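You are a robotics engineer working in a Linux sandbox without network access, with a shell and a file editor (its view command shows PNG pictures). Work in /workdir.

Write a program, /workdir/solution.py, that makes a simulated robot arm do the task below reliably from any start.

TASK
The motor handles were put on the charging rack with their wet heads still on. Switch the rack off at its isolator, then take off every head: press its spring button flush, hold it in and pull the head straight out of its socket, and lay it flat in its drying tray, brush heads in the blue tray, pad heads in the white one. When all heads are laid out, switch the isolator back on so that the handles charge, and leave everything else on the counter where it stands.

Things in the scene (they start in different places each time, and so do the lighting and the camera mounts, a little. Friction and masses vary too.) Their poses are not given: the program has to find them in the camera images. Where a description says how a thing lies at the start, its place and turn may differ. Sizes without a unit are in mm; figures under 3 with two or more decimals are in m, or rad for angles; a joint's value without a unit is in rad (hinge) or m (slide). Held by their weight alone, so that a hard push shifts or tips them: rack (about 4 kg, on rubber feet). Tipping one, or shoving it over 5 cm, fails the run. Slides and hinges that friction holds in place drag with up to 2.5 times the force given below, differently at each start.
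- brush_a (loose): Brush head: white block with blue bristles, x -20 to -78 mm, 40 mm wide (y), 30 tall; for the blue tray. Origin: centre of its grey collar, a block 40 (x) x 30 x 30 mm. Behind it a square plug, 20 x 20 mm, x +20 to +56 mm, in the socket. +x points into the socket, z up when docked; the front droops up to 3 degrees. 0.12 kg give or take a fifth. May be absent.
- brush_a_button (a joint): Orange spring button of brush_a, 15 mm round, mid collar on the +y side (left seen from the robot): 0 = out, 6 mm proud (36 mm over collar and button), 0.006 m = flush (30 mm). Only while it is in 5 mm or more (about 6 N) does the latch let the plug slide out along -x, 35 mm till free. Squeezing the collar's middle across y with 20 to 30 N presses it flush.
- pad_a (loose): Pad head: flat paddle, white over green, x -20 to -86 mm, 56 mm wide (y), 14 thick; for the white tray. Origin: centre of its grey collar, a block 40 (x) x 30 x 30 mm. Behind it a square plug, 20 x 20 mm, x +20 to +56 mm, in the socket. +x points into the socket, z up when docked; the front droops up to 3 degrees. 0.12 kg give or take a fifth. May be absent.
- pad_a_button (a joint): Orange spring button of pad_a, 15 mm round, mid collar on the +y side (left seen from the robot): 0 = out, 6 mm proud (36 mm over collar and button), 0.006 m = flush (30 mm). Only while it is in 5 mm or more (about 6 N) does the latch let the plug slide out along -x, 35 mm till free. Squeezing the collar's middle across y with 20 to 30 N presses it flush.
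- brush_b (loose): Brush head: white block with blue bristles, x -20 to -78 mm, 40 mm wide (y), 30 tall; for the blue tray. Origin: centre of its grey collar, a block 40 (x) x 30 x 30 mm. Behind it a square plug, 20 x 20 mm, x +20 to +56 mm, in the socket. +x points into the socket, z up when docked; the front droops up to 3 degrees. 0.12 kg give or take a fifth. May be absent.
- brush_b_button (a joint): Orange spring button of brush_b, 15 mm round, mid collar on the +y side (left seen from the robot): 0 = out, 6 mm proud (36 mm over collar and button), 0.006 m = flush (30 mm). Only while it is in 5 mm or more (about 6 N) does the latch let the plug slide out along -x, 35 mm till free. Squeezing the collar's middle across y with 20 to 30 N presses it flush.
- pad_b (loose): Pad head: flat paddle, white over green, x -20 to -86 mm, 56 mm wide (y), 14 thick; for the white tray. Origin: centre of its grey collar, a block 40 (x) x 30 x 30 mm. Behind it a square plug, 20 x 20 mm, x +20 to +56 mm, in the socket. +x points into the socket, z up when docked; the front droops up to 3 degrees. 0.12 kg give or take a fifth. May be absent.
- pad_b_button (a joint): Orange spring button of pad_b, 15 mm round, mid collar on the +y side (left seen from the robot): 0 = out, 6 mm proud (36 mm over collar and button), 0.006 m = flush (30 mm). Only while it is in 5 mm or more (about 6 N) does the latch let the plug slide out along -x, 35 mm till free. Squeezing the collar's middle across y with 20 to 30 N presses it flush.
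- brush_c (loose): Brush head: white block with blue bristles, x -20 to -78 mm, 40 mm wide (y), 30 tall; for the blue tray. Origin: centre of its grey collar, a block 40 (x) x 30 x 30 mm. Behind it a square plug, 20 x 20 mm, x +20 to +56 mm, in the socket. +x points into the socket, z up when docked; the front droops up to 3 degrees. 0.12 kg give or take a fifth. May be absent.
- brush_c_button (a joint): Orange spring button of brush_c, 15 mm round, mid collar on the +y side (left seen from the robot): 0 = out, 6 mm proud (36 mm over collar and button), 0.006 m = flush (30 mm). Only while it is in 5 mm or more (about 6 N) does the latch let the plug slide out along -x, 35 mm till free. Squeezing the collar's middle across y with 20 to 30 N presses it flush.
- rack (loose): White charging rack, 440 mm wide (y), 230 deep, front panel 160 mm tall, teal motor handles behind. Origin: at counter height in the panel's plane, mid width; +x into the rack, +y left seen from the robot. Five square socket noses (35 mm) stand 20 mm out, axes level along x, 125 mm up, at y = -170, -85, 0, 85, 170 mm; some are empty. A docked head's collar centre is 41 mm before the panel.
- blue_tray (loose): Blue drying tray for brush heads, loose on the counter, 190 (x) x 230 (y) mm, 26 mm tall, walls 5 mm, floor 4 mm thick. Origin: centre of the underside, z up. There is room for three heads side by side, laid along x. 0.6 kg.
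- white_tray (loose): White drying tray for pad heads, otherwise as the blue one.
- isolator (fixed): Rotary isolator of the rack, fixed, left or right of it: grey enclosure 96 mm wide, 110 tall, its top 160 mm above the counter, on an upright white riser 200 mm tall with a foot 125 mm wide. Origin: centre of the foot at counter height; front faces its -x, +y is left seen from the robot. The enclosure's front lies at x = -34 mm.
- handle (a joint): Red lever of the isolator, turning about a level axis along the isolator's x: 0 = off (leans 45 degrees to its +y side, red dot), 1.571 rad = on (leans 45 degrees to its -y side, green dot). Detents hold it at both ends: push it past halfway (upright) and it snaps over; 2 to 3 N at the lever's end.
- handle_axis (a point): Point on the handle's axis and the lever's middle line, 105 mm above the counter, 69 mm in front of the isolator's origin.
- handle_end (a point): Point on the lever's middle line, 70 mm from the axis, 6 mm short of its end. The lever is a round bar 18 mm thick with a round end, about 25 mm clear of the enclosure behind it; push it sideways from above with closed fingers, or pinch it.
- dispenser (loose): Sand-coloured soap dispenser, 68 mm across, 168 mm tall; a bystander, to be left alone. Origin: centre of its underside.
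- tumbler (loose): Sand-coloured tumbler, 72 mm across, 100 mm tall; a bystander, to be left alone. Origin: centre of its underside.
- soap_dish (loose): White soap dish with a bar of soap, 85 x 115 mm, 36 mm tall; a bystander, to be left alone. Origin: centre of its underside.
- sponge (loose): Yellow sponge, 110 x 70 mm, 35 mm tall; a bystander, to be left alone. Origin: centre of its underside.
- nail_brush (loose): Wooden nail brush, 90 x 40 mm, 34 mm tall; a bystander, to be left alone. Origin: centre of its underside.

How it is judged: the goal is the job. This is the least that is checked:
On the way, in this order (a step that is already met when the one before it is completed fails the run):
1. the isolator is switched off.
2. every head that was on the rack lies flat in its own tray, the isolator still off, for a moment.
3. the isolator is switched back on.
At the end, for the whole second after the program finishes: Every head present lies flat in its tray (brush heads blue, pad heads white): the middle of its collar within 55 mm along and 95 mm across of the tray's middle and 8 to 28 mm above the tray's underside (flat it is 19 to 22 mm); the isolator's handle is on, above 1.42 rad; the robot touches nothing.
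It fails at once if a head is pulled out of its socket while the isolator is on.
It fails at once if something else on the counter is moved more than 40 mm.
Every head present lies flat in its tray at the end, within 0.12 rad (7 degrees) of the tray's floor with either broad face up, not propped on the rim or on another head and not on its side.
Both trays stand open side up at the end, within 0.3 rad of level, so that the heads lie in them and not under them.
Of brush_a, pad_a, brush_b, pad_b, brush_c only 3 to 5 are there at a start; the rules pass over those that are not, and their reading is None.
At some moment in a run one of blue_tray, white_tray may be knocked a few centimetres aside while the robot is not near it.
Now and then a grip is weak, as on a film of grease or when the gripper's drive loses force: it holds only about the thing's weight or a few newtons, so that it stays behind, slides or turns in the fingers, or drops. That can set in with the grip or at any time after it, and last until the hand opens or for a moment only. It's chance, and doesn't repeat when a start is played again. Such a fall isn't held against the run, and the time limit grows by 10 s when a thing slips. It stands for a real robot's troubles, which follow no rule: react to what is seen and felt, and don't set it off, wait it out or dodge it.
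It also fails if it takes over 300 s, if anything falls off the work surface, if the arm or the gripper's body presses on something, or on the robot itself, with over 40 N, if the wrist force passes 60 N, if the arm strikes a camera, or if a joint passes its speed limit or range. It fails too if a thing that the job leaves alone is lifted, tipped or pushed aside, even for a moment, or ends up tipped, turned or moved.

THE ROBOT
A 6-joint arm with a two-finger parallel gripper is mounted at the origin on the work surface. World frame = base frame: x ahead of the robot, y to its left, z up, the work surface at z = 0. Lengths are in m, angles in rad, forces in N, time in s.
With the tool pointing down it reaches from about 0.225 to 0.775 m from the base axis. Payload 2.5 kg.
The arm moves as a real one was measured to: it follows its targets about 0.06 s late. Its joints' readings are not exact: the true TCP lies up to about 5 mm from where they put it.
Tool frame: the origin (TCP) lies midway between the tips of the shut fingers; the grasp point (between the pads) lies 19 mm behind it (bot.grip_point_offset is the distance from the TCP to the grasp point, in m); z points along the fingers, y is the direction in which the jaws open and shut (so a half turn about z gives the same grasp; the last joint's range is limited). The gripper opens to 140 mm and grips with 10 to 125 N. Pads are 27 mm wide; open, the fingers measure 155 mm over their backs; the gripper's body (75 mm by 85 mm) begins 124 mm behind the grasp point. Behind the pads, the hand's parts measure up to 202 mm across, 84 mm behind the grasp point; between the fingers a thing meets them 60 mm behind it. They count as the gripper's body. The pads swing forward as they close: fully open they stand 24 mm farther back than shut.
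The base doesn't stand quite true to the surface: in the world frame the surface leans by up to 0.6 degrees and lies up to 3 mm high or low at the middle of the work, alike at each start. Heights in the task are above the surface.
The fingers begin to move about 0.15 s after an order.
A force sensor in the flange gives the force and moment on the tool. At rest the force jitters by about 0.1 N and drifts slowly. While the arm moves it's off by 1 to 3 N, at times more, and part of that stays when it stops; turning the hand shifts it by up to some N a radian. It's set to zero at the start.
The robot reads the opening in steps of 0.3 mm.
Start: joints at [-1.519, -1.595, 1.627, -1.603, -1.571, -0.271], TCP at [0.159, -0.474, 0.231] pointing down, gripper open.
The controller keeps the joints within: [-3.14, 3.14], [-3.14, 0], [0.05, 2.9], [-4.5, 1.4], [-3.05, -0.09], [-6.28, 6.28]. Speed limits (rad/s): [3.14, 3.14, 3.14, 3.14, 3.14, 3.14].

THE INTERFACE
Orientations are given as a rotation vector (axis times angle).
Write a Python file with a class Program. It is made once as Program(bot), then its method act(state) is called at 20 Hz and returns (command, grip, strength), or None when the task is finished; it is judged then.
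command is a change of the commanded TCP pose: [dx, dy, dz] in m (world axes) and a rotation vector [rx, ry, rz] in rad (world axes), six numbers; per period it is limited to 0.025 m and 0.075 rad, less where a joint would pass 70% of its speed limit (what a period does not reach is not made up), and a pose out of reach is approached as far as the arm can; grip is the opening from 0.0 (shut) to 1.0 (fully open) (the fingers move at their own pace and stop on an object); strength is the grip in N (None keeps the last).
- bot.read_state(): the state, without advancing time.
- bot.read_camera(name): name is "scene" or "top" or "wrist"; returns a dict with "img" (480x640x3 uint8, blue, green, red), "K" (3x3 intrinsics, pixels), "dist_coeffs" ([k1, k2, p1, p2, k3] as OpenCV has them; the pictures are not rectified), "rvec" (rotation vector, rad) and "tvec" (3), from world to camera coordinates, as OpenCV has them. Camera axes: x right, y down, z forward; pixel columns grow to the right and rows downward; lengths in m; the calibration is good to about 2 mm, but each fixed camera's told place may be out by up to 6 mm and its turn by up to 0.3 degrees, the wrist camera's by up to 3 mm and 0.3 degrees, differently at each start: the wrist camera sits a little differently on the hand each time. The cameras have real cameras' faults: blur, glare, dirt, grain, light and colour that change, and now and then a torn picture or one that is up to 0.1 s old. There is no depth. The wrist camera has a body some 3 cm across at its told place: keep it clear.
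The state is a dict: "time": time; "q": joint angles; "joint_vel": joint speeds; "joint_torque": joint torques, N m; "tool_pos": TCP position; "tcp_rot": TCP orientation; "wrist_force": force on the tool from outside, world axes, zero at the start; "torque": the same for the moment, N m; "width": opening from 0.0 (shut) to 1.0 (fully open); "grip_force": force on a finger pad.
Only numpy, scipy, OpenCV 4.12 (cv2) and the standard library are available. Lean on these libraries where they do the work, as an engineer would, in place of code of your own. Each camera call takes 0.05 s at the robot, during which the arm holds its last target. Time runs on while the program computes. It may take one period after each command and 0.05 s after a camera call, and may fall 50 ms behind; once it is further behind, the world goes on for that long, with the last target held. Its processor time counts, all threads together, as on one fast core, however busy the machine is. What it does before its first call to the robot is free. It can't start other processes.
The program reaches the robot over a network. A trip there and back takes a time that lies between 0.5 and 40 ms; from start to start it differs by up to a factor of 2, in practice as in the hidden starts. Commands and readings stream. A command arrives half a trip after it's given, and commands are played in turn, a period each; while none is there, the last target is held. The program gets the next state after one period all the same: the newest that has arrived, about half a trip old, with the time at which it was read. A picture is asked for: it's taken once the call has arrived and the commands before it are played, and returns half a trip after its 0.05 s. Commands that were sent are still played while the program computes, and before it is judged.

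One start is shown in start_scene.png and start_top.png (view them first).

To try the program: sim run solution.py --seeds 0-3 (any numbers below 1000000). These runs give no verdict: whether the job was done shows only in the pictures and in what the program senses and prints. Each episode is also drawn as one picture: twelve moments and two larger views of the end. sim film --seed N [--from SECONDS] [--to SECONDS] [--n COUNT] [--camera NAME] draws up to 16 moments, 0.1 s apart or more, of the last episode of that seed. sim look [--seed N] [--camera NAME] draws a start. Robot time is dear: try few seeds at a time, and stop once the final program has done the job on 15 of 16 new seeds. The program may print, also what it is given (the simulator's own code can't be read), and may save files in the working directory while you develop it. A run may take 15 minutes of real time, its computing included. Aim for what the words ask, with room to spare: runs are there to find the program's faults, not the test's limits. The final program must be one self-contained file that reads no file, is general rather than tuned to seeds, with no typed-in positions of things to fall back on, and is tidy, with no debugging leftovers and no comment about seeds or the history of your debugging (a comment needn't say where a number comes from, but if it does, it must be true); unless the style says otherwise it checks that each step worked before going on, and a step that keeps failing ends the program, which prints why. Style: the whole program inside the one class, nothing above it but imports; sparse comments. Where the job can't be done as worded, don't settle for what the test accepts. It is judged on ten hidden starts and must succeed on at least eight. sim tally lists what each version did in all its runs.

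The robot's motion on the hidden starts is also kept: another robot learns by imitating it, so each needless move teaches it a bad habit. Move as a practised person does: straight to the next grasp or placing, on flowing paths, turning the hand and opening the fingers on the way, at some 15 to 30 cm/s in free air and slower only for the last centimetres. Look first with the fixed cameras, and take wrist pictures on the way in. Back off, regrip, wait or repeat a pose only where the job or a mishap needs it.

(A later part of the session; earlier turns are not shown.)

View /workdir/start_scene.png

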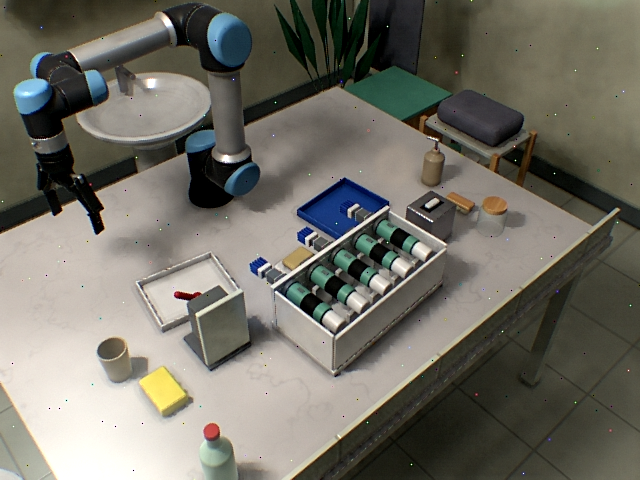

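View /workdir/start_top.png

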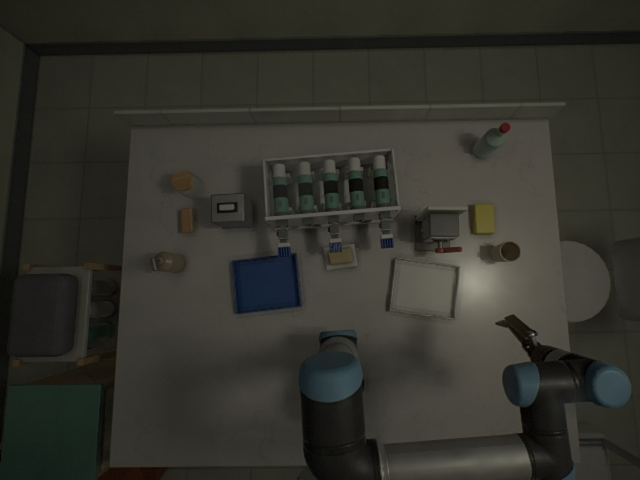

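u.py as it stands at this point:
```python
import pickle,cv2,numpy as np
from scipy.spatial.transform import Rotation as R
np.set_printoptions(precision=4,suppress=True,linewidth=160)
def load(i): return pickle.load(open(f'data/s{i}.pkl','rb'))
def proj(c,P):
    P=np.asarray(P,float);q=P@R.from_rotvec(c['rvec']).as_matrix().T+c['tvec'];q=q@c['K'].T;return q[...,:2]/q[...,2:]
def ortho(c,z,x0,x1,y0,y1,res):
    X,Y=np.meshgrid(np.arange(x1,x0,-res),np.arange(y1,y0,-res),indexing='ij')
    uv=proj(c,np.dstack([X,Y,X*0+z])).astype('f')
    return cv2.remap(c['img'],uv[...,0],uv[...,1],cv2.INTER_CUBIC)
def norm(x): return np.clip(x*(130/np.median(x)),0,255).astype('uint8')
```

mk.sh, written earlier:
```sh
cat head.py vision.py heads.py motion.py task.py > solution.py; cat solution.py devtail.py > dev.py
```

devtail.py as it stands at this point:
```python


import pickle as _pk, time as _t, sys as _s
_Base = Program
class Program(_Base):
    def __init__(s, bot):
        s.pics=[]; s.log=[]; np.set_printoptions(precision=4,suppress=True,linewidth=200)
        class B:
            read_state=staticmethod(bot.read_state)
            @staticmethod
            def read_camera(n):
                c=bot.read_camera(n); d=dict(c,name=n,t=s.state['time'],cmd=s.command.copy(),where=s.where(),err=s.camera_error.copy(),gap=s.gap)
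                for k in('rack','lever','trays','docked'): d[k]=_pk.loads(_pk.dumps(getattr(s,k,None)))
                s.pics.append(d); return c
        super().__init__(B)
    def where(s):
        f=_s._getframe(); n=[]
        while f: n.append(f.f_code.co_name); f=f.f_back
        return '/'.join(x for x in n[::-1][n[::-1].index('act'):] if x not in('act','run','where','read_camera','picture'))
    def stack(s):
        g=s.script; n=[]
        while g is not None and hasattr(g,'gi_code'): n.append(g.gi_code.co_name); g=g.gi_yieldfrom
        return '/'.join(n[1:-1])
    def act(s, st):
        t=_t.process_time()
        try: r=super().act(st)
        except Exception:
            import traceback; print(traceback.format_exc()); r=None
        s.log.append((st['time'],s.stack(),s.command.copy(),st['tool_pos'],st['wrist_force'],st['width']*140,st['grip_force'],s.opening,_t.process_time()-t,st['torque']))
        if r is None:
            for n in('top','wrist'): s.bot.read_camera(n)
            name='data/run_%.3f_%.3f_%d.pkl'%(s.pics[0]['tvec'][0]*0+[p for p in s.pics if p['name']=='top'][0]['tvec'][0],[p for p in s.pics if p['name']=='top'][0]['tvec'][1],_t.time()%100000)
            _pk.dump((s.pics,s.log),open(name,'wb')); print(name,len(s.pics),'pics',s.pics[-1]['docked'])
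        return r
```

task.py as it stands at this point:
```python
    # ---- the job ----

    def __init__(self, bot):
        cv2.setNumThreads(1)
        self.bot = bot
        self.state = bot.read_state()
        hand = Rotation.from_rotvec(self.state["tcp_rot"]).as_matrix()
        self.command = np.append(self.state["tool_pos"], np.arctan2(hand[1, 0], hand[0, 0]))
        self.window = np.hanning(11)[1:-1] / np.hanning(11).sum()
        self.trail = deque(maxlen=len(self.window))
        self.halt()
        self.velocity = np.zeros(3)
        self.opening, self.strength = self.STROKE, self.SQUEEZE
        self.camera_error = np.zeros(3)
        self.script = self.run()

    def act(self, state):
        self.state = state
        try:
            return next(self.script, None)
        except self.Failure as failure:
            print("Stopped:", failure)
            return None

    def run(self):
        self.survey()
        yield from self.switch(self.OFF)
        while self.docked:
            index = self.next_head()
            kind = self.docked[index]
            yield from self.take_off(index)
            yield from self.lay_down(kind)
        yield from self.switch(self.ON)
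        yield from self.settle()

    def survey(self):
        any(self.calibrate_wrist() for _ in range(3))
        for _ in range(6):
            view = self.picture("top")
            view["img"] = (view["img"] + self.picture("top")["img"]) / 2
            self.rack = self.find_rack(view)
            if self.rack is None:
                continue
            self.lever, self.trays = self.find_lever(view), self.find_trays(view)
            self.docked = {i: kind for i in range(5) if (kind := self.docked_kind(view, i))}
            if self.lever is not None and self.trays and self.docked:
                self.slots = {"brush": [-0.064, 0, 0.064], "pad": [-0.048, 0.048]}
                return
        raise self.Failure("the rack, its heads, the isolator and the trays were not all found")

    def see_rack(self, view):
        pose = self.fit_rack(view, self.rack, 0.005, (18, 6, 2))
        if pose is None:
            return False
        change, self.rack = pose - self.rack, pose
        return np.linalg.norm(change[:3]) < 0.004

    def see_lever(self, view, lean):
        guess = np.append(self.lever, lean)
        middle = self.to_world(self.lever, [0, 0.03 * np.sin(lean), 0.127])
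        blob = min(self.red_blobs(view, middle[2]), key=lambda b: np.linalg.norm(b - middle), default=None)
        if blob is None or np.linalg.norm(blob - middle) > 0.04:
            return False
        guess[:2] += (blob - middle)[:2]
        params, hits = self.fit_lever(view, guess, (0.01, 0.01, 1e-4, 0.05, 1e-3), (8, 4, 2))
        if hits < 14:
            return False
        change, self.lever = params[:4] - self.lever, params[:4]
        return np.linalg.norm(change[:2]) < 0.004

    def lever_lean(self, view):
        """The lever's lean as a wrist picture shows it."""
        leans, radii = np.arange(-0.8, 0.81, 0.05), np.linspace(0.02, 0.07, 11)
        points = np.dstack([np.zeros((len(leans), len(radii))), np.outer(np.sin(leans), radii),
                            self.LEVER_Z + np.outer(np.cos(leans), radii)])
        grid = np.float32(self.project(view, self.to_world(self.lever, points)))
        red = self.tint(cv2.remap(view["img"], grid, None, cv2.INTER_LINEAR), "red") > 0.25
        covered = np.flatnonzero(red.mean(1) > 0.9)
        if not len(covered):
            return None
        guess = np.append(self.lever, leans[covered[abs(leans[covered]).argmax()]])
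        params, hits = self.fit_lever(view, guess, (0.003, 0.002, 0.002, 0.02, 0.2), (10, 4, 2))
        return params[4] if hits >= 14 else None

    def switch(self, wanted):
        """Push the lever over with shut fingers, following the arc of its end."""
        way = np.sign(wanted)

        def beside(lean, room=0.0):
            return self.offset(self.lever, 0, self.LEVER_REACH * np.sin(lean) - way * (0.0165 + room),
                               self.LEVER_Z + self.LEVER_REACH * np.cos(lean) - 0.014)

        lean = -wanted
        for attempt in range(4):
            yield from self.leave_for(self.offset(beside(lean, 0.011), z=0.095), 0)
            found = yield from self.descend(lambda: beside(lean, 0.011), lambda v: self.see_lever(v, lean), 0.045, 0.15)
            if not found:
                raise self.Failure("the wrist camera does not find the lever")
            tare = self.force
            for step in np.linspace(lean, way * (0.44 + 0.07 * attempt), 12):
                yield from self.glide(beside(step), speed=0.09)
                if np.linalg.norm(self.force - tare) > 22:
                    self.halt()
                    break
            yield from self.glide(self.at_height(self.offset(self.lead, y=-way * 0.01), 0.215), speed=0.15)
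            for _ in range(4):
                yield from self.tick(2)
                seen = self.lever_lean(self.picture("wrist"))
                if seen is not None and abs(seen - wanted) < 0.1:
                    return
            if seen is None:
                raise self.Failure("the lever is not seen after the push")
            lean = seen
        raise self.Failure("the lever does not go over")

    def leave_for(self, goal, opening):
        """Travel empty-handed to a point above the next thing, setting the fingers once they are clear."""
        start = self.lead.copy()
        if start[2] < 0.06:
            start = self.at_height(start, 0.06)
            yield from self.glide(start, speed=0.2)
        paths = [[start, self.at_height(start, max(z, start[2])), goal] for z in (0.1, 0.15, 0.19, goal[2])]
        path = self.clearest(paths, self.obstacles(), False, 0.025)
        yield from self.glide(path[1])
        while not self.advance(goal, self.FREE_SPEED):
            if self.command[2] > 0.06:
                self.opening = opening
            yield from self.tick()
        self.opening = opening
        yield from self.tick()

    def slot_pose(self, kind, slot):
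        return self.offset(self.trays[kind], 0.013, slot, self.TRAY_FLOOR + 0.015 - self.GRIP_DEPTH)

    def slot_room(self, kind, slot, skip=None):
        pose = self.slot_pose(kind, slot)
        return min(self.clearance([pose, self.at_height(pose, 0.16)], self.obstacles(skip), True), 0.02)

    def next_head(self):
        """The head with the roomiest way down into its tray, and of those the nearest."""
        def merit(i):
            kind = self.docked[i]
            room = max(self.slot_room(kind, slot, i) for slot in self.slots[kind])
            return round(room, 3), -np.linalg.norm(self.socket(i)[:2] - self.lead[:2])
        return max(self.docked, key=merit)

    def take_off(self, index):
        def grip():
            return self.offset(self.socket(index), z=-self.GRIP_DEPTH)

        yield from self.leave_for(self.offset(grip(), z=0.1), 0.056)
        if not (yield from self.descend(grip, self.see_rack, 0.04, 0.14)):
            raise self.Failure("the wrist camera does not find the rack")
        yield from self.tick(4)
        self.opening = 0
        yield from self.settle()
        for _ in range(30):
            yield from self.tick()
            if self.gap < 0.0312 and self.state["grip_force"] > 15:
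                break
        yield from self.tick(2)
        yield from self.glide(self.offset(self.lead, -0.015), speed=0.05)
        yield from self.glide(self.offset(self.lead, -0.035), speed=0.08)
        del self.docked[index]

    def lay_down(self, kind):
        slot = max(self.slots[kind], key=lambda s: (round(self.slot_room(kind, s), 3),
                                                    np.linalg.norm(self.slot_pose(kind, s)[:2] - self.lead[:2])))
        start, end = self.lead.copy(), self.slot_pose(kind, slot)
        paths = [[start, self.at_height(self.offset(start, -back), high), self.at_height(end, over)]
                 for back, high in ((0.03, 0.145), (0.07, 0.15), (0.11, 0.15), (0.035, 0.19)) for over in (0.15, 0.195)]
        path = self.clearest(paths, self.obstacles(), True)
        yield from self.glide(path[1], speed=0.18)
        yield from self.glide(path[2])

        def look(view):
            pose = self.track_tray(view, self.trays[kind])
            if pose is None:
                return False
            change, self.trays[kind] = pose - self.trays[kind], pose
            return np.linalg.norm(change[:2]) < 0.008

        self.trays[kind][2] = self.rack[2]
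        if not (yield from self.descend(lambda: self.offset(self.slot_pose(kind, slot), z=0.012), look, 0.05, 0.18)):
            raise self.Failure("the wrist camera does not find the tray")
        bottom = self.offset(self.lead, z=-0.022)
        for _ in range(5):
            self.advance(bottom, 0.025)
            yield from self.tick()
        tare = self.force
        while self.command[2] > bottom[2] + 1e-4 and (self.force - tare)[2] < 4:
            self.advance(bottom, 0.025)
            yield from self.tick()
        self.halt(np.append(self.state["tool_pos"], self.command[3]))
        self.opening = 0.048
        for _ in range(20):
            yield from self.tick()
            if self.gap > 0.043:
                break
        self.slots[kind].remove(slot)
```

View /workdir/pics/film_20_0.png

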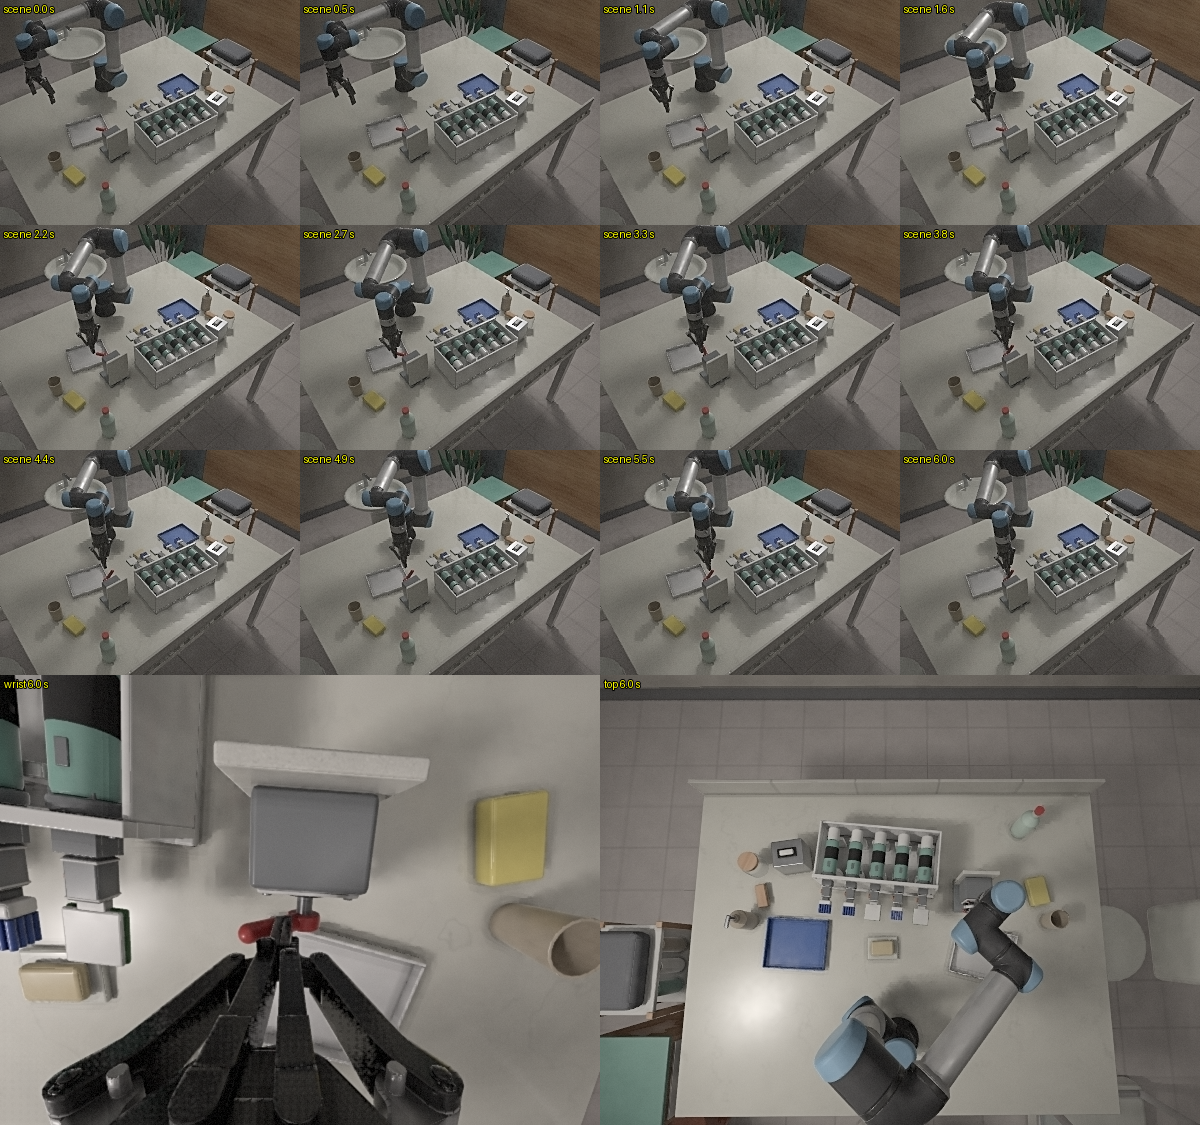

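```bash
cd /workdir; python3 - <<'E'
s=open('devtail.py').read()
s=s.replace("s.pics=[]; s.log=[];","s.f=open('data/run_%d.pkl'%(_t.time()*1000%1e9),'wb'); s.n=0;")
s=s.replace("s.pics.append(d); return c","s.n+=1; _pk.dump(d,s.f); s.f.flush(); return c")
s=s.replace("s.log.append((st['time']","_pk.dump((st['time']").replace("st['torque']))","st['torque']),s.f); s.f.flush()")
s=s[:s.index("            name='data/run_")]+"            print(s.f.name,s.n,'pics')\n        return r\n"
open('devtail.py','w').write(s)
s=open('task.py').read()
s=s.replace("""            return self.offset(self.lever, 0, self.LEVER_REACH * np.sin(lean) - way * (0.0165 + room),
                               self.LEVER_Z + self.LEVER_REACH * np.cos(lean) - 0.014)""","""            past = max(way * lean, 0)
            room += 0.0075 + self.LEVER_RADIUS / np.cos(past) + 0.014 * np.tan(past)
            return self.offset(self.lever, 0, self.LEVER_REACH * np.sin(lean) - way * room,
                               self.LEVER_Z + self.LEVER_REACH * np.cos(lean) - 0.014)""").replace("0.44 + 0.07 * attempt","0.55 + 0.08 * attempt")
s=s.replace("            if seen is None:\n","            print(seen);return\n            if seen is None:\n")
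open('task.py','w').write(s)
E
cat >> u.py <<'E'
import glob,os
def runs(n): return sorted(glob.glob('data/run_*'),key=os.path.getctime)[-n:]
def rd(f):
    P,L=[],[];h=open(f,'rb')
    while 1:
        try:x=pickle.load(h)
        except Exception: return P,L
        (P if isinstance(x,dict) else L).append(x)
def show(L,a=0,b=1e9,k=1):
    for l in L[::k]:
        if a<=l[0]<=b: print('%.2f %-22s'%(l[0],l[1][-22:]),np.round(l[2][:3]*1e3,1),np.round((l[3]-l[2][:3])*1e3,1),np.round(l[4],1),'w%.1f g%.0f c%.0f'%(l[5],l[6],l[8]*1e3))
def sheet(ims,f,n=4,s=.75):
    ims=[cv2.resize(i,None,fx=s,fy=s,interpolation=cv2.INTER_AREA if s<1 else cv2.INTER_CUBIC) for i in ims];ims+=[ims[0]*0]*(-len(ims)%n)
    cv2.imwrite(f,np.vstack([np.hstack(ims[i:i+n]) for i in range(0,len(ims),n)]))
E
sh mk.sh; time sim run dev.py --seeds 0; python3 -c "
from u import *
P,L=rd(runs(1)[0]);show(L,2,13)
for i,p in enumerate(P):print(i,round(p['t'],2),p['name'],p['where'],p['lever'],p['rack'])"
```

```text
seed 0: ran (43.74 s, 0.06 s of it while the program computed)
  peaks (forces smoothed over 0.04 s; joint_speed as a share of its limit): {'wrist_N': 35.55, 'joint_speed': 0.23}
  printed:
    0.9810920368353399
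    -0.924552740868528
    data/run_220058730.pkl 29 pics
seed 0 drawn, picture: /workdir/pics/film_21_0.png
1 run
2.09 switch/descend         [ 457.3 -352.4  191.5] [ 2.2  1.7 11.9] [-7.4 -2.8 -0. ] w0.0 g0 c0
2.14 switch/descend         [ 455.6 -353.4  185.9] [ 3.7  1.9 14.3] [-7.3 -1.7  1. ] w0.0 g0 c0
2.19 switch/descend         [ 454.  -354.3  180.3] [ 4.   2.2 14.2] [-7.6 -2.9 -0.1] w0.0 g0 c0
2.24 switch/descend         [ 452.8 -355.   174.4] [ 3.6  2.1 14.2] [-7.2 -3.3  0.1] w0.0 g0 c0
2.29 switch/descend         [ 452.2 -355.5  167.9] [ 2.7  1.6 15. ] [-7.3 -1.9  0.3] w0.0 g0 c0
2.34 switch/glide           [ 451.9 -355.5  160.9] [ 1.5  0.8 16.2] [-6.9 -2.3 -0.6] w0.0 g0 c0
2.39 switch/glide           [ 452.  -355.1  154.2] [ 0.6 -0.3 16.7] [-8.2 -3.6 -0.7] w0.0 g0 c1
2.44 switch/glide           [ 452.1 -354.1  148.3] [-0.  -1.4 15.8] [-7.5 -2.1 -1. ] w0.0 g0 c0
2.49 switch/glide           [ 452.3 -352.5  143.9] [-0.3 -2.8 13.5] [-8.3 -3.7 -1.8] w0.0 g0 c0
2.54 switch/glide           [ 452.4 -350.2  141.1] [-0.4 -4.3  9.9] [-9.  -3.4 -0.6] w0.0 g0 c0
2.59 switch/glide           [ 452.6 -347.4  140.1] [-0.5 -5.7  5.8] [-7.9 -3.2 -1.2] w0.0 g0 c0
2.64 switch/glide           [ 452.8 -344.3  140.5] [-0.6 -6.8  1.8] [-6.8 -3.4 -1.3] w0.0 g0 c0
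2.69 switch/glide           [ 453.  -341.1  141.9] [-0.6 -7.4 -1.5] [-8.  -3.5 -1.5] w0.0 g0 c0
2.74 switch/glide           [ 453.2 -337.9  143.8] [-0.6 -7.7 -3.7] [-7.6 -6.1 -2.6] w-0.0 g2 c0
2.79 switch/glide           [ 453.4 -334.7  146. ] [-0.6 -8.9 -4.4] [ -9.  -12.7   4.5] w-0.0 g5 c0
2.84 switch/glide           [ 453.6 -331.3  148.1] [-0.6 -9.9 -4.3] [ -9.3 -14.9   6.3] w-0.0 g5 c0
2.89 switch/glide           [ 453.8 -327.8  150.1] [ -0.5 -10.   -4.2] [ -7.8 -11.7   4.7] w-0.0 g4 c0
2.94 switch/glide           [ 454.  -324.1  151.8] [ -0.5 -10.   -4. ] [-6.4 -8.2  3.5] w-0.0 g3 c0
2.99 switch/glide           [ 454.2 -320.4  153.3] [ -0.5 -10.   -3.6] [-8.1 -8.5  2.2] w-0.0 g2 c0
3.04 switch/glide           [ 454.4 -316.6  154.6] [ -0.5 -10.   -3.1] [-7.4 -6.3  2.9] w-0.0 g2 c0
3.09 switch/glide           [ 454.6 -312.7  155.7] [ -0.5 -10.1  -2.7] [-7.5 -4.8  1.6] w-0.0 g2 c0
3.14 switch/glide           [ 454.9 -308.8  156.5] [ -0.5 -10.1  -2.2] [-7.9 -6.7  1.1] w-0.0 g1 c0
3.19 switch/glide           [ 455.1 -304.8  157.1] [ -0.5 -10.1  -1.6] [-7.7 -6.1  1.3] w-0.0 g1 c0
3.24 switch/glide           [ 455.3 -301.   157.4] [-0.6 -9.9 -1.1] [-7.3 -5.2  1.3] w-0.0 g1 c0
3.29 switch/glide           [ 455.5 -297.2  157.5] [-0.5 -9.7 -0.5] [-7.8 -4.5  0.3] w-0.0 g1 c0
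3.34 switch/glide           [ 455.7 -293.7  157.3] [-0.5 -9.3  0.1] [-7.7 -4.9  0. ] w-0.0 g1 c0
3.39 switch/glide           [ 455.9 -290.3  156.9] [-0.5 -8.8  0.7] [-8.2 -4.2  0.8] w-0.0 g1 c0
3.44 switch/glide           [ 456.1 -287.2  156.2] [-0.4 -8.4  1.3] [-8.2 -4.   1. ] w-0.0 g1 c0
3.49 switch/glide           [ 456.3 -284.2  155.3] [-0.4 -7.8  2. ] [-8.1 -2.5  0.1] w-0.0 g0 c0
3.54 switch/glide           [ 456.5 -281.4  154.1] [-0.4 -7.3  2.5] [-7.3 -3.1 -1.2] w-0.0 g0 c1
3.59 switch/glide           [ 456.6 -278.9  152.9] [-0.3 -6.7  2.9] [-7.5 -2.2 -0.6] w-0.0 g0 c0
3.64 switch/glide           [ 456.7 -276.8  152.2] [-0.3 -6.   2.5] [-7.7 -3.6 -1.8] w-0.0 g0 c0
3.69 switch/glide           [ 456.8 -275.3  152.6] [-0.3 -4.8  0.9] [-7.7 -3.1 -0.6] w-0.0 g0 c0
3.74 switch/glide           [ 456.9 -274.4  154.6] [-0.2 -3.3 -2. ] [-7.9 -2.8 -1.3] w-0.0 g0 c0
3.79 switch/glide           [ 456.9 -274.3  158.4] [-0.2 -1.6 -5.9] [-7.4 -3.2 -1. ] w-0.0 g0 c0
3.84 switch/glide           [ 456.8 -274.8  163.9] [ -0.1   0.1 -10.2] [-7.4 -2.9 -1.3] w-0.0 g0 c0
3.89 switch/glide           [ 456.8 -275.7  170.5] [ -0.1   1.5 -13.9] [-6.9 -2.4 -2.1] w-0.0 g0 c0
3.94 switch/glide           [ 456.7 -276.8  177.8] [ -0.    2.3 -16.5] [-8.3 -1.9 -2.6] w-0.0 g0 c0
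3.99 switch/glide           [ 456.7 -277.9  185.2] [  0.    2.7 -17.8] [-8.  -1.4  0.1] w-0.0 g0 c0
4.04 switch/glide           [ 456.6 -278.9  192.5] [  0.1   2.8 -18.1] [-7.6 -2.7 -0.1] w-0.0 g0 c0
4.09 switch                 [ 456.5 -280.   199.3] [  0.2   2.6 -17.5] [-7.2 -2.9 -0.4] w-0.0 g0 c0
4.14 switch                 [ 456.5 -280.8  205.1] [  0.2   2.4 -15.9] [-7.5 -4.  -0.7] w-0.0 g0 c0
4.19 switch                 [ 456.5 -281.5  209.5] [  0.2   2.  -13.4] [-7.  -3.9 -0.1] w-0.0 g0 c22
4.31 switch                 [ 456.4 -281.9  212.5] [ 0.3  0.8 -7. ] [-7.1 -2.7 -2.5] w-0.0 g0 c0
4.36 switch                 [ 456.4 -282.2  214.2] [-0.   1.  -6.5] [-7.9 -3.  -2.7] w-0.0 g0 c22
4.47 switch                 [ 456.4 -282.3  214.8] [ 0.2  0.2 -2.1] [-6.8 -2.3 -0.8] w-0.0 g0 c0
4.53 switch                 [ 456.4 -282.3  215. ] [ 0.   0.2 -1.5] [-7.1 -2.6 -0.2] w-0.0 g0 c15
4.65 switch                 [ 456.4 -282.3  215. ] [ 0.  -0.  -0.1] [-7.6 -2.7 -0.5] w-0.0 g0 c0
4.70 ke_off/leave_for/glide [ 456.4 -282.3  215. ] [ 0. -0. -0.] [-7.9 -2.7 -0.3] w-0.0 g0 c39
4.82 take_off/leave_for     [ 456.5 -282.   215. ] [-0.1 -0.3  0. ] [-7.7 -2.8 -0.6] w-0.0 g0 c0
4.87 take_off/leave_for     [ 456.8 -280.8  215. ] [-0.3 -1.4 -0. ] [-7.9 -3.1 -0.3] w-0.0 g0 c0
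4.92 take_off/leave_for     [ 457.5 -277.9  215. ] [-1.  -4.2 -0. ] [-7.5 -3.  -0.3] w-0.0 g0 c0
4.97 take_off/leave_for     [ 458.8 -272.4  215.1] [-2.1 -8.9 -0.1] [-8.  -3.9 -0.4] w0.0 g0 c1
5.02 take_off/leave_for     [ 460.7 -264.2  215.2] [ -3.6 -14.9  -0.2] [-7.8 -4.9 -0.8] w6.0 g0 c0
5.07 take_off/leave_for     [ 463.3 -253.6  215.3] [ -5.1 -21.2  -0.4] [-7.6 -5.7 -1.6] w18.1 g0 c0
5.12 take_off/leave_for     [ 466.2 -241.2  215.4] [ -6.4 -26.7  -0.4] [-9.1 -5.  -0.9] w30.7 g0 c0
5.17 take_off/leave_for     [ 469.4 -227.8  215.6] [ -7.3 -30.7  -0.5] [-9.  -7.1 -1.2] w43.3 g0 c0
5.22 take_off/leave_for     [ 472.7 -214.2  215.7] [ -7.8 -32.8  -0.5] [-6.  -5.4  0.4] w54.5 g0 c0
5.27 take_off/leave_for     [ 475.9 -200.6  215.9] [ -7.9 -33.5  -0.4] [-6.3 -5.2 -0.3] w55.9 g0 c0
5.32 take_off/leave_for     [ 479.1 -187.   216. ] [ -7.9 -33.6  -0.4] [-7.  -3.3 -2.8] w55.9 g0 c0
5.37 take_off/leave_for     [ 482.4 -173.4  216.2] [ -7.9 -33.5  -0.4] [-8.  -2.9  0.3] w55.9 g0 c0
5.42 take_off/leave_for     [ 485.6 -159.8  216.3] [ -7.9 -33.5  -0.3] [-8.6 -2.2 -2.2] w55.9 g0 c0
5.47 take_off/leave_for     [ 488.9 -146.1  216.5] [ -7.9 -33.5  -0.3] [-8.6 -2.8 -0.1] w55.9 g0 c0
5.52 take_off/leave_for     [ 492.1 -132.6  216.6] [ -7.8 -33.4  -0.3] [-8.7 -4.7  1.8] w55.9 g0 c0
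5.57 take_off/descend       [ 495.2 -119.8  216.6] [ -7.7 -32.6  -0.2] [-8.2 -4.2  0.7] w55.9 g0 c0
5.62 take_off/descend       [ 497.9 -108.2  216.1] [ -7.2 -30.6   0.5] [-8.4 -2.   0.1] w55.9 g0 c0
5.67 take_off/descend       [500.2 -98.8 214.7] [ -6.3 -26.9   1.9] [-5.  -2.   1.2] w55.9 g0 c0
5.72 take_off/descend       [501.8 -92.  211.9] [ -5.  -21.6   4.4] [-6.  -3.3  1.1] w55.9 g0 c0
5.77 take_off/descend       [502.8 -87.8 207.8] [ -3.6 -15.5   7.6] [-6.5 -2.   0.6] w55.9 g0 c0
5.82 take_off/descend       [503.3 -85.7 202.3] [-2.1 -9.5 10.9] [-6.9 -1.6  1. ] w55.9 g0 c0
5.87 take_off/descend       [503.5 -85.  196. ] [-1.  -4.8 13.8] [-6.2 -2.2  1.2] w55.9 g0 c0
5.92 take_off/descend       [503.4 -84.9 189.2] [-0.2 -1.7 15.8] [-6.3 -2.9  1.1] w55.9 g0 c13
6.03 take_off/descend       [503.1 -85.3 182.6] [ 0.1  0.6 13. ] [-7.2 -1.8  0.9] w55.9 g0 c0
6.08 take_off/descend       [502.4 -86.1 176.2] [ 1.3  1.1 15.9] [-7.  -1.1  0.5] w55.9 g0 c15
6.20 take_off/descend       [501.5 -87.2 170.2] [ 1.3  2.  12. ] [-6.5 -2.4  1.3] w55.9 g0 c0
6.25 take_off/descend       [500.3 -88.5 164.2] [ 2.6  2.6 14.7] [-7.7 -2.4  1.5] w55.9 g0 c0
6.30 take_off/descend       [499.3 -89.7 158.2] [ 2.8  3.  15. ] [-8.4 -3.1  0.3] w55.9 g0 c0
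6.35 take_off/descend       [498.4 -90.7 151.9] [ 2.5  2.8 15.1] [-7.4 -2.8  0.8] w55.9 g0 c0
6.40 take_off               [497.9 -91.3 145.3] [ 1.9  2.1 15.7] [-7.8 -3.  -0.6] w55.9 g0 c0
6.45 take_off               [497.8 -91.5 138.7] [ 1.1  1.3 16.1] [-7.7 -2.2 -0.2] w55.9 g0 c0
6.50 take_off               [497.7 -91.6 132.5] [ 0.5  0.6 15.9] [-9.1 -3.4 -0.4] w55.9 g0 c0
6.55 take_off               [497.7 -91.6 127.3] [ 0.2  0.2 14.5] [-9.  -3.7 -0.6] w55.9 g0 c0
6.60 take_off/settle        [497.7 -91.6 123.4] [ 0.   0.1 11.9] [-7.7 -3.8 -0.6] w55.9 g0 c0
6.65 take_off/settle        [497.7 -91.6 120.8] [-0.1  0.1  8.8] [-6.3 -2.9 -1.2] w55.9 g0 c0
6.70 take_off/settle        [497.7 -91.6 119.5] [-0.1  0.1  5.7] [-5.6 -2.3 -0.6] w55.9 g0 c0
6.75 take_off/settle        [497.7 -91.6 119. ] [-0.2  0.1  3. ] [-7.5 -2.6 -0.6] w55.9 g0 c0
6.80 take_off/settle        [497.7 -91.6 118.8] [-0.1  0.1  1.2] [-8.2 -2.6 -0.9] w50.1 g0 c0
6.85 take_off               [497.7 -91.6 118.8] [-0.1  0.2  0.2] [-7.7  1.4  0.6] w37.8 g2 c0
6.90 take_off               [497.7 -91.6 118.8] [0.  0.1 0.1] [-10.3  -0.4   7.1] w28.5 g32 c0
6.95 take_off               [497.7 -91.6 118.8] [0.  0.1 0.2] [-9.8 -0.4  4.9] w28.5 g32 c0
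7.00 take_off/glide         [497.6 -91.6 118.8] [0.1 0.1 0.2] [-9.6 -0.2  4.3] w28.5 g32 c0
7.05 take_off/glide         [497.4 -91.6 118.8] [0.3 0.1 0.2] [-9.4 -0.8  4.2] w28.5 g32 c0
7.10 take_off/glide         [496.9 -91.6 118.8] [0.8 0.  0.2] [-8.9 -0.4  3.8] w28.5 g32 c0
7.15 take_off/glide         [495.9 -91.5 118.8] [ 1.8 -0.1  0.2] [-7.  -0.9  2.5] w28.5 g32 c0
7.20 take_off/glide         [494.4 -91.3 118.8] [ 3.1 -0.2  0.2] [-4.1 -1.2  0.4] w28.5 g32 c0
7.25 take_off/glide         [492.5 -91.1 118.8] [ 4.2 -0.4  0.2] [-4.4 -2.4 -0.7] w28.5 g32 c0
7.30 take_off/glide         [490.2 -90.9 118.8] [ 5.1 -0.5  0.1] [-5.1 -3.3 -0.2] w28.5 g32 c0
7.35 take_off/glide         [487.9 -90.7 118.8] [ 5.5 -0.5  0.1] [-5.8 -2.9  0.2] w28.5 g32 c0
7.40 take_off/glide         [485.6 -90.5 118.8] [ 5.6 -0.6 -0. ] [-6.7 -2.8 -0.3] w28.5 g32 c1
7.45 take_off/glide         [483.3 -90.2 118.8] [ 5.7 -0.6 -0.1] [-6.7 -2.8 -2.1] w28.5 g32 c0
7.50 take_off/glide         [480.7 -90.  118.8] [ 5.9 -0.6 -0.1] [-6.5 -2.2 -1.1] w28.5 g32 c0
7.55 take_off/glide         [477.8 -89.7 118.8] [ 6.5 -0.6 -0.1] [-6.2 -1.8 -1.6] w28.5 g32 c0
7.60 take_off/glide         [474.4 -89.4 118.8] [ 7.4 -0.7 -0.1] [-6.2 -2.3 -2.2] w28.5 g32 c0
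7.65 take_off/glide         [470.7 -89.  118.8] [ 8.2 -0.8 -0.1] [-6.9 -3.  -1.7] w28.5 g32 c0
7.70 take_off/glide         [466.8 -88.6 118.8] [ 9.  -0.9 -0.1] [-6.7 -2.1 -2.4] w28.5 g32 c0
7.75 take_off/glide         [462.9 -88.2 118.8] [ 9.5 -0.9 -0.1] [-7.2 -2.4 -1.5] w28.5 g32 c0
7.80 lay_down/glide         [458.9 -87.8 119. ] [ 9.6 -0.9 -0.2] [-6.6 -2.  -1.5] w28.5 g32 c18
7.85 lay_down/glide         [454.8 -87.4 119.5] [ 9.8 -0.9 -0.7] [-6.1 -2.5 -1.1] w28.5 g32 c1
7.90 lay_down/glide         [450.4 -87.  120.8] [10.2 -1.  -2. ] [-6.8 -1.5 -1.3] w28.5 g32 c0
7.95 lay_down/glide         [445.5 -86.5 123.1] [11. -1. -4.] [-7.6 -2.4 -1.6] w28.5 g32 c0
8.00 lay_down/glide         [440.1 -86.  126.6] [12.1 -1.1 -6.5] [-7.6 -2.7 -2. ] w28.5 g32 c0
8.05 lay_down/glide         [434.4 -85.7 130.9] [13.1 -1.  -8.9] [-6.5 -1.6 -3.2] w28.5 g32 c0
8.10 lay_down/glide         [428.7 -86.3 135.3] [ 13.7   0.2 -10.5] [-6.4 -2.  -1.9] w28.5 g32 c0
8.15 lay_down/glide         [423.2 -88.8 139.3] [ 13.7   3.  -10.5] [-8.1 -2.9 -2.2] w28.5 g32 c0
8.20 lay_down/glide         [418.  -93.7 142.2] [13.2  7.6 -9.1] [-8.3 -1.  -0.9] w28.5 g32 c0
8.25 lay_down/glide         [ 413.2 -101.5  144.1] [12.5 13.7 -6.7] [-7.4 -1.9 -1. ] w28.5 g32 c0
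8.30 lay_down/glide         [ 408.6 -111.7  145.1] [11.9 20.  -4.3] [-6.7 -0.8 -0.9] w28.5 g32 c0
8.35 lay_down/glide         [ 404.  -123.7  145.6] [11.5 25.6 -2.4] [-8.4 -2.1 -0.5] w28.5 g32 c0
8.40 lay_down/glide         [ 399.4 -136.6  145.9] [11.5 29.5 -1.2] [-7.6 -1.   0.1] w28.5 g32 c0
8.45 lay_down/glide         [ 394.7 -149.8  146.1] [11.6 31.6 -0.6] [-8.6 -1.2 -0.6] w28.5 g32 c0
8.50 lay_down/glide         [ 390.  -163.   146.4] [11.6 32.4 -0.5] [-7.  -1.1 -1.7] w28.5 g32 c0
8.55 lay_down/glide         [ 385.4 -176.2  146.6] [11.6 32.5 -0.5] [-7.  -2.8 -2. ] w28.5 g32 c0
8.60 lay_down/glide         [ 380.7 -189.4  146.8] [11.6 32.5 -0.6] [-6.3 -3.9 -2.6] w28.5 g32 c0
8.65 lay_down/glide         [ 376.  -202.6  147.1] [11.6 32.4 -0.6] [-7.2 -5.3 -3.1] w28.5 g32 c0
8.70 lay_down/glide         [ 371.3 -215.8  147.3] [11.5 32.4 -0.6] [-7.4 -3.3 -0.6] w28.5 g32 c0
8.75 lay_down/glide         [ 366.7 -229.   147.5] [11.5 32.4 -0.6] [-5.1 -1.4 -1.4] w28.5 g32 c0
8.80 lay_down/glide         [ 362.  -242.2  147.7] [11.5 32.4 -0.6] [-5.8 -1.4 -2.5] w28.5 g32 c0
8.85 lay_down/glide         [ 357.3 -255.4  148. ] [11.5 32.4 -0.6] [-8.4 -1.2 -2.9] w28.5 g32 c1
8.90 lay_down/glide         [ 352.6 -268.5  148.2] [11.5 32.4 -0.6] [-6.9 -3.8 -2.3] w28.5 g32 c0
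8.95 lay_down/glide         [ 348.  -281.7  148.4] [11.5 32.4 -0.6] [-9.7 -3.9 -2.5] w28.5 g32 c0
9.00 lay_down/glide         [ 343.3 -294.9  148.7] [11.5 32.4 -0.6] [-7.6 -3.4 -0.2] w28.5 g32 c1
9.05 lay_down/glide         [ 338.6 -308.1  148.9] [11.5 32.5 -0.6] [-8.6 -3.2 -1.3] w28.5 g32 c0
9.10 lay_down/glide         [ 334.  -321.3  149.1] [11.5 32.4 -0.6] [-7.7 -2.3 -2.2] w28.5 g32 c0
9.15 lay_down/descend       [ 329.4 -334.1  149.2] [11.4 32.1 -0.4] [-5.8 -1.3 -0.8] w28.5 g32 c0
9.20 lay_down/descend       [ 325.2 -346.   148.6] [10.9 30.8  0.4] [-6.5 -3.1 -2.3] w28.5 g32 c0
9.25 lay_down/descend       [ 321.7 -356.1  146.8] [ 9.9 27.8  2.3] [-6.6 -2.6 -0.9] w28.5 g32 c0
9.30 lay_down/descend       [ 318.9 -363.7  143.3] [ 8.3 23.2  5.4] [-7.5 -3.3 -1.9] w28.5 g32 c0
9.35 lay_down/descend       [ 317.2 -368.7  138. ] [ 6.2 17.3  9.5] [-6.  -3.4 -1.3] w28.5 g32 c0
9.40 lay_down/descend       [ 316.2 -371.4  131. ] [ 4.1 11.2 13.8] [-9.  -4.2  0.9] w28.5 g32 c0
9.45 lay_down/descend       [ 315.8 -372.5  122.8] [ 2.2  6.  17.5] [-6.9 -3.4  0.6] w28.5 g32 c0
9.50 lay_down/descend       [ 315.7 -372.8  114. ] [ 1.   2.4 20.1] [-7.6 -2.7 -0.6] w28.5 g32 c21
9.62 lay_down/descend       [ 315.4 -373.   105.2] [ 0.1  0.9 16.9] [-6.  -1.6  0.9] w28.5 g32 c0
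9.67 lay_down/descend       [ 314.8 -373.5   96.7] [ 1.1  0.4 20.9] [-6.4 -3.5  2.5] w28.5 g32 c32
9.79 lay_down/descend       [ 313.8 -374.3   88.5] [ 1.3  1.7 16. ] [-7.2 -0.9  0.8] w28.5 g32 c0
9.84 lay_down/descend       [ 312.7 -375.2   80.6] [ 2.5  1.5 19.6] [-6.  -1.5  2. ] w28.5 g32 c0
9.89 lay_down/descend       [ 311.5 -376.    72.7] [ 2.9  1.8 19.7] [-8.2 -2.1 -1.1] w28.5 g32 c0
9.94 lay_down/descend       [ 310.6 -376.7   64.7] [ 2.7  2.  19.5] [-6.9 -0.9 -2.7] w28.5 g32 c0
9.99 lay_down               [ 309.9 -377.2   56.5] [ 2.2  1.6 19.8] [-8.3 -0.2 -2.6] w28.5 g32 c0
10.04 lay_down               [ 309.5 -377.3   48.2] [ 1.5  1.  20.1] [-6.8 -0.5 -1.6] w28.5 g32 c0
10.09 lay_down               [ 309.4 -377.4   40.3] [ 0.9  0.4 19.9] [-6.1 -1.6 -0.6] w28.5 g32 c0
10.14 lay_down               [ 309.3 -377.4   33.5] [ 0.4  0.1 18.4] [-6.4 -1.1 -2.9] w28.5 g32 c0
10.19 lay_down               [ 309.2 -377.4   28.1] [ 0.2  0.1 15.7] [-7.4 -0.5 -1.5] w28.5 g32 c0
10.24 lay_down               [ 309.1 -377.4   24.3] [ 0.1  0.2 12.2] [-8.  -0.2 -1.3] w28.5 g32 c0
10.29 lay_down               [ 309.1 -377.4   21.7] [-0.   0.3  8.8] [-6.5 -2.1 -2.1] w28.5 g32 c0
10.34 lay_down               [ 309.1 -377.4   19.9] [-0.1  0.3  5.9] [-7.1 -2.3 -2.8] w28.5 g32 c0
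10.39 lay_down               [ 309.1 -377.4   18.6] [-0.1  0.3  4. ] [-6.8 -1.  -3.1] w28.5 g32 c0
10.44 lay_down               [ 309.1 -377.4   17.3] [-0.1  0.2  3.2] [-6.9 -0.7 -1.8] w28.5 g32 c0
10.49 lay_down               [ 309.1 -377.4   16.1] [-0.1  0.2  2.9] [-6.6 -1.7 -2. ] w28.5 g32 c0
10.54 lay_down               [ 309.1 -377.4   14.8] [-0.1  0.1  2.9] [-6.4 -1.9 -1.2] w28.5 g32 c0
10.59 lay_down               [ 309.1 -377.3   16.6] [ 0. -0.  0.] [-6.1  1.  12.4] w28.5 g33 c0
10.64 lay_down               [ 309.1 -377.3   16.6] [ 0.4 -0.3 -0.6] [-4.   0.8 15.2] w28.5 g34 c0
10.69 lay_down               [ 309.1 -377.3   16.6] [ 0.3 -0.2 -0.2] [-6.  -2.1 -0.1] w28.5 g32 c0
10.74 lay_down               [ 309.1 -377.3   16.6] [ 0.1 -0.  -0. ] [-6.5 -2.  -0.7] w28.5 g32 c0
10.79 lay_down               [ 309.1 -377.3   16.6] [ 0.   0.1 -0. ] [-5.8 -0.2 -1.7] w34.5 g4 c0
10.84 ke_off/leave_for/glide [ 309.1 -377.3   16.8] [ 0.   0.  -0.2] [-6.6 -1.8  0.6] w46.3 g0 c6
10.89 ke_off/leave_for/glide [ 309.1 -377.3   17.6] [ 0.   0.  -1.1] [-6.7 -1.9  0.9] w47.9 g0 c0
10.94 ke_off/leave_for/glide [ 309.1 -377.3   19.8] [-0.   0.1 -3.1] [-6.6 -1.9 -0.1] w47.9 g0 c0
10.99 ke_off/leave_for/glide [ 309.1 -377.3   23.8] [-0.   0.1 -6.6] [-6.5 -1.6 -1.1] w47.9 g0 c0
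11.04 ke_off/leave_for/glide [ 309.1 -377.3   29.7] [ -0.1   0.2 -10.9] [-6.4 -2.3 -1. ] w47.9 g0 c0
11.09 ke_off/leave_for/glide [ 309.1 -377.3   37.1] [ -0.1   0.2 -15.2] [-6.7 -2.9 -2. ] w47.9 g0 c0
11.14 ke_off/leave_for/glide [ 309.1 -377.3   45.7] [ -0.1   0.3 -18.9] [-8.2 -1.9 -1. ] w47.9 g0 c0
11.19 ke_off/leave_for/glide [ 309.1 -377.3   55.2] [ -0.1   0.2 -21.7] [-7.9 -0.9 -2.2] w47.9 g0 c0
11.24 ke_off/leave_for/glide [ 309.1 -377.3   65.5] [ -0.1   0.2 -23.9] [-7.2 -1.4 -1.6] w47.9 g0 c0
11.29 ke_off/leave_for/glide [ 309.1 -377.3   76.7] [ -0.1   0.1 -26. ] [-7.9 -2.7 -1.1] w47.9 g0 c0
11.34 ke_off/leave_for/glide [ 309.1 -377.3   89. ] [ -0.    0.1 -28.3] [-7.5 -0.9 -1.7] w47.9 g0 c0
11.39 ke_off/leave_for/glide [ 309.1 -377.3  102. ] [ -0.    0.1 -30.5] [-6.5 -2.1 -1.7] w47.9 g0 c0
11.44 take_off/leave_for     [ 309.2 -377.1  115.1] [ -0.2  -0.2 -31.7] [-7.  -3.3 -3.2] w47.9 g0 c0
11.49 take_off/leave_for     [ 309.8 -376.   127. ] [ -0.7  -1.3 -31. ] [-7.2 -0.8 -3.5] w47.9 g0 c0
11.54 take_off/leave_for     [ 311.2 -373.3  137. ] [ -2.   -3.9 -28. ] [-6.4 -3.5 -2. ] w47.9 g0 c0
11.59 take_off/leave_for     [ 313.8 -368.5  144.7] [ -4.1  -8.1 -23.2] [-8.  -1.9  1.3] w47.9 g0 c0
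11.64 take_off/leave_for     [ 317.7 -361.1  150.2] [ -7.  -13.6 -17.8] [-7.6 -4.2  3.2] w53.7 g0 c0
11.69 take_off/leave_for     [ 322.7 -351.6  154. ] [-10.  -19.3 -12.8] [-7.9 -5.1  2.4] w55.9 g0 c0
11.74 take_off/leave_for     [ 328.7 -340.5  156.7] [-12.6 -24.2  -9. ] [-7.1 -6.3  0.8] w55.9 g0 c0
11.79 take_off/leave_for     [ 335.  -328.5  159.1] [-14.4 -27.7  -6.7] [-8.  -3.9  0.3] w55.9 g0 c0
11.84 take_off/leave_for     [ 341.5 -316.3  161.3] [-15.5 -29.5  -5.8] [-7.9 -4.5  0.4] w55.9 g0 c0
11.89 take_off/leave_for     [ 348.  -304.1  163.6] [-15.8 -30.   -5.6] [-6.2 -4.3 -1.6] w55.9 g0 c0
11.94 take_off/leave_for     [ 354.5 -291.9  165.9] [-15.9 -30.1  -5.5] [-5.4 -2.9 -0.9] w55.9 g0 c0
11.99 take_off/leave_for     [ 361.  -279.7  168.1] [-15.9 -30.1  -5.5] [-6.5 -2.  -0.9] w55.9 g0 c0
12.04 take_off/leave_for     [ 367.5 -267.5  170.4] [-15.9 -30.   -5.5] [-7.6 -2.4 -1.1] w55.9 g0 c0
12.09 take_off/leave_for     [ 373.9 -255.3  172.7] [-15.8 -30.   -5.5] [-5.7 -1.9 -1. ] w55.9 g0 c0
12.14 take_off/leave_for     [ 380.4 -243.1  174.9] [-15.8 -30.   -5.5] [-5.8 -3.  -1.3] w55.9 g0 c0
12.19 take_off/leave_for     [ 386.9 -230.9  177.2] [-15.8 -30.   -5.5] [-6.6 -3.3 -0.2] w55.9 g0 c0
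12.24 take_off/leave_for     [ 393.4 -218.8  179.5] [-15.8 -30.   -5.5] [-7.  -1.  -0.5] w55.9 g0 c0
12.29 take_off/leave_for     [ 399.9 -206.6  181.8] [-15.8 -30.   -5.5] [-6.7 -1.4 -1.2] w55.9 g0 c0
12.34 take_off/leave_for     [ 406.4 -194.4  184. ] [-15.8 -30.   -5.5] [-7.  -1.2  0.3] w55.9 g0 c0
12.39 take_off/leave_for     [ 412.9 -182.2  186.3] [-15.8 -30.   -5.5] [-8.5 -1.2 -2.1] w55.9 g0 c1
12.44 take_off/leave_for     [ 419.4 -170.   188.6] [-15.8 -30.   -5.5] [-8.7 -0.9  0.7] w55.9 g0 c0
12.49 take_off/leave_for     [ 425.8 -157.8  190.8] [-15.8 -30.   -5.5] [-7.9 -0.1 -0.5] w55.9 g0 c0
12.54 take_off/leave_for     [ 432.3 -145.6  193.1] [-15.8 -30.   -5.5] [-7.1 -1.1  0.6] w55.9 g0 c0
12.59 take_off/leave_for     [ 438.8 -133.4  195.4] [-15.8 -30.   -5.6] [-7.9 -1.2 -0.5] w55.9 g0 c0
12.64 take_off/leave_for     [ 445.3 -121.2  197.6] [-15.8 -30.   -5.6] [-7.9 -1.5  0.4] w55.9 g0 c0
12.69 take_off/leave_for     [ 451.8 -109.   199.9] [-15.8 -30.   -5.5] [-8.  -2.7 -0.5] w55.9 g0 c0
12.74 take_off/leave_for     [458.3 -96.8 202.2] [-15.8 -30.   -5.5] [-7.4 -2.8  0.7] w55.9 g0 c0
12.79 take_off/leave_for     [464.8 -84.6 204.4] [-15.9 -30.   -5.5] [-8.5 -1.8 -1.1] w55.9 g0 c0
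12.84 take_off/leave_for     [471.3 -72.4 206.7] [-15.9 -30.   -5.5] [-9.  -2.3 -0. ] w55.9 g0 c0
12.89 take_off/leave_for     [477.7 -60.2 209. ] [-15.9 -30.   -5.5] [-8.  -3.5 -0.9] w55.9 g0 c0
12.94 take_off/leave_for     [484.1 -48.1 211.2] [-15.8 -29.9  -5.5] [-7.2 -3.4 -0.6] w55.9 g0 c0
12.99 take_off/descend       [490.2 -36.7 213.2] [-15.4 -29.1  -5.2] [-7.7 -4.1 -0.4] w55.9 g0 c0
0 0.0 wrist survey/<genexpr>/calibrate_wrist None None
1 0.0 top survey None None
2 0.0 top survey None None
3 1.81 wrist switch/descend [ 0.4632 -0.2758  0.     -0.0392] [ 0.5616  0.0801  0.0001 -0.1017]
4 1.98 wrist switch/descend [ 0.4565 -0.2811  0.     -0.0653] [ 0.5616  0.0801  0.0001 -0.1017]
5 4.19 wrist switch [ 0.4565 -0.2807 -0.     -0.0582] [ 0.5616  0.0801  0.0001 -0.1017]
6 4.36 wrist switch [ 0.4565 -0.2807 -0.     -0.0582] [ 0.5616  0.0801  0.0001 -0.1017]
7 4.53 wrist switch [ 0.4565 -0.2807 -0.     -0.0582] [ 0.5616  0.0801  0.0001 -0.1017]
8 4.7 wrist switch [ 0.4565 -0.2807 -0.     -0.0582] [ 0.5616  0.0801  0.0001 -0.1017]
9 5.92 wrist take_off/descend [ 0.4565 -0.2807 -0.     -0.0582] [ 0.5616  0.0801  0.0001 -0.1017]
10 6.08 wrist take_off/descend [ 0.4565 -0.2807 -0.     -0.0582] [ 0.5551  0.0737  0.002  -0.098 ]
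11 9.5 wrist lay_down/descend [ 0.4565 -0.2807 -0.     -0.0582] [ 0.5551  0.0735  0.0018 -0.0979]
12 9.67 wrist lay_down/descend [ 0.4565 -0.2807 -0.     -0.0582] [ 0.5551  0.0735  0.0018 -0.0979]
13 13.29 wrist take_off/descend [ 0.4565 -0.2807 -0.     -0.0582] [ 0.5551  0.0735  0.0018 -0.0979]
14 17.46 wrist lay_down/descend [ 0.4565 -0.2807 -0.     -0.0582] [ 0.556   0.074   0.0021 -0.0974]
15 17.62 wrist lay_down/descend [ 0.4565 -0.2807 -0.     -0.0582] [ 0.556   0.074   0.0021 -0.0974]
16 20.74 wrist take_off/descend [ 0.4565 -0.2807 -0.     -0.0582] [ 0.556   0.074   0.0021 -0.0974]
17 23.66 wrist lay_down/descend [ 0.4565 -0.2807 -0.     -0.0582] [ 0.5578  0.0733  0.0043 -0.098 ]
18 26.93 wrist take_off/descend [ 0.4565 -0.2807 -0.     -0.0582] [ 0.5578  0.0733  0.0043 -0.098 ]
19 29.95 wrist lay_down/descend [ 0.4565 -0.2807 -0.     -0.0582] [ 0.5571  0.0733  0.0038 -0.0979]
20 32.87 wrist take_off/descend [ 0.4565 -0.2807 -0.     -0.0582] [ 0.5571  0.0733  0.0038 -0.0979]
21 36.63 wrist lay_down/descend [ 0.4565 -0.2807 -0.     -0.0582] [ 0.5564  0.0732  0.0036 -0.0979]
22 39.5 wrist switch/descend [ 0.4565 -0.2807 -0.     -0.0582] [ 0.5564  0.0732  0.0036 -0.0979]
23 41.72 wrist switch [ 0.4554 -0.2843 -0.     -0.0331] [ 0.5564  0.0732  0.0036 -0.0979]
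24 41.89 wrist switch [ 0.4554 -0.2843 -0.     -0.0331] [ 0.5564  0.0732  0.0036 -0.0979]
25 42.06 wrist switch [ 0.4554 -0.2843 -0.     -0.0331] [ 0.5564  0.0732  0.0036 -0.0979]
26 42.23 wrist switch [ 0.4554 -0.2843 -0.     -0.0331] [ 0.5564  0.0732  0.0036 -0.0979]
27 42.23 top  [ 0.4554 -0.2843 -0.     -0.0331] [ 0.5564  0.0732  0.0036 -0.0979]
28 42.23 wrist  [ 0.4554 -0.2843 -0.     -0.0331] [ 0.5564  0.0732  0.0036 -0.0979]

real	1m14.336s
user	0m0.028s
sys	0m0.009s
```

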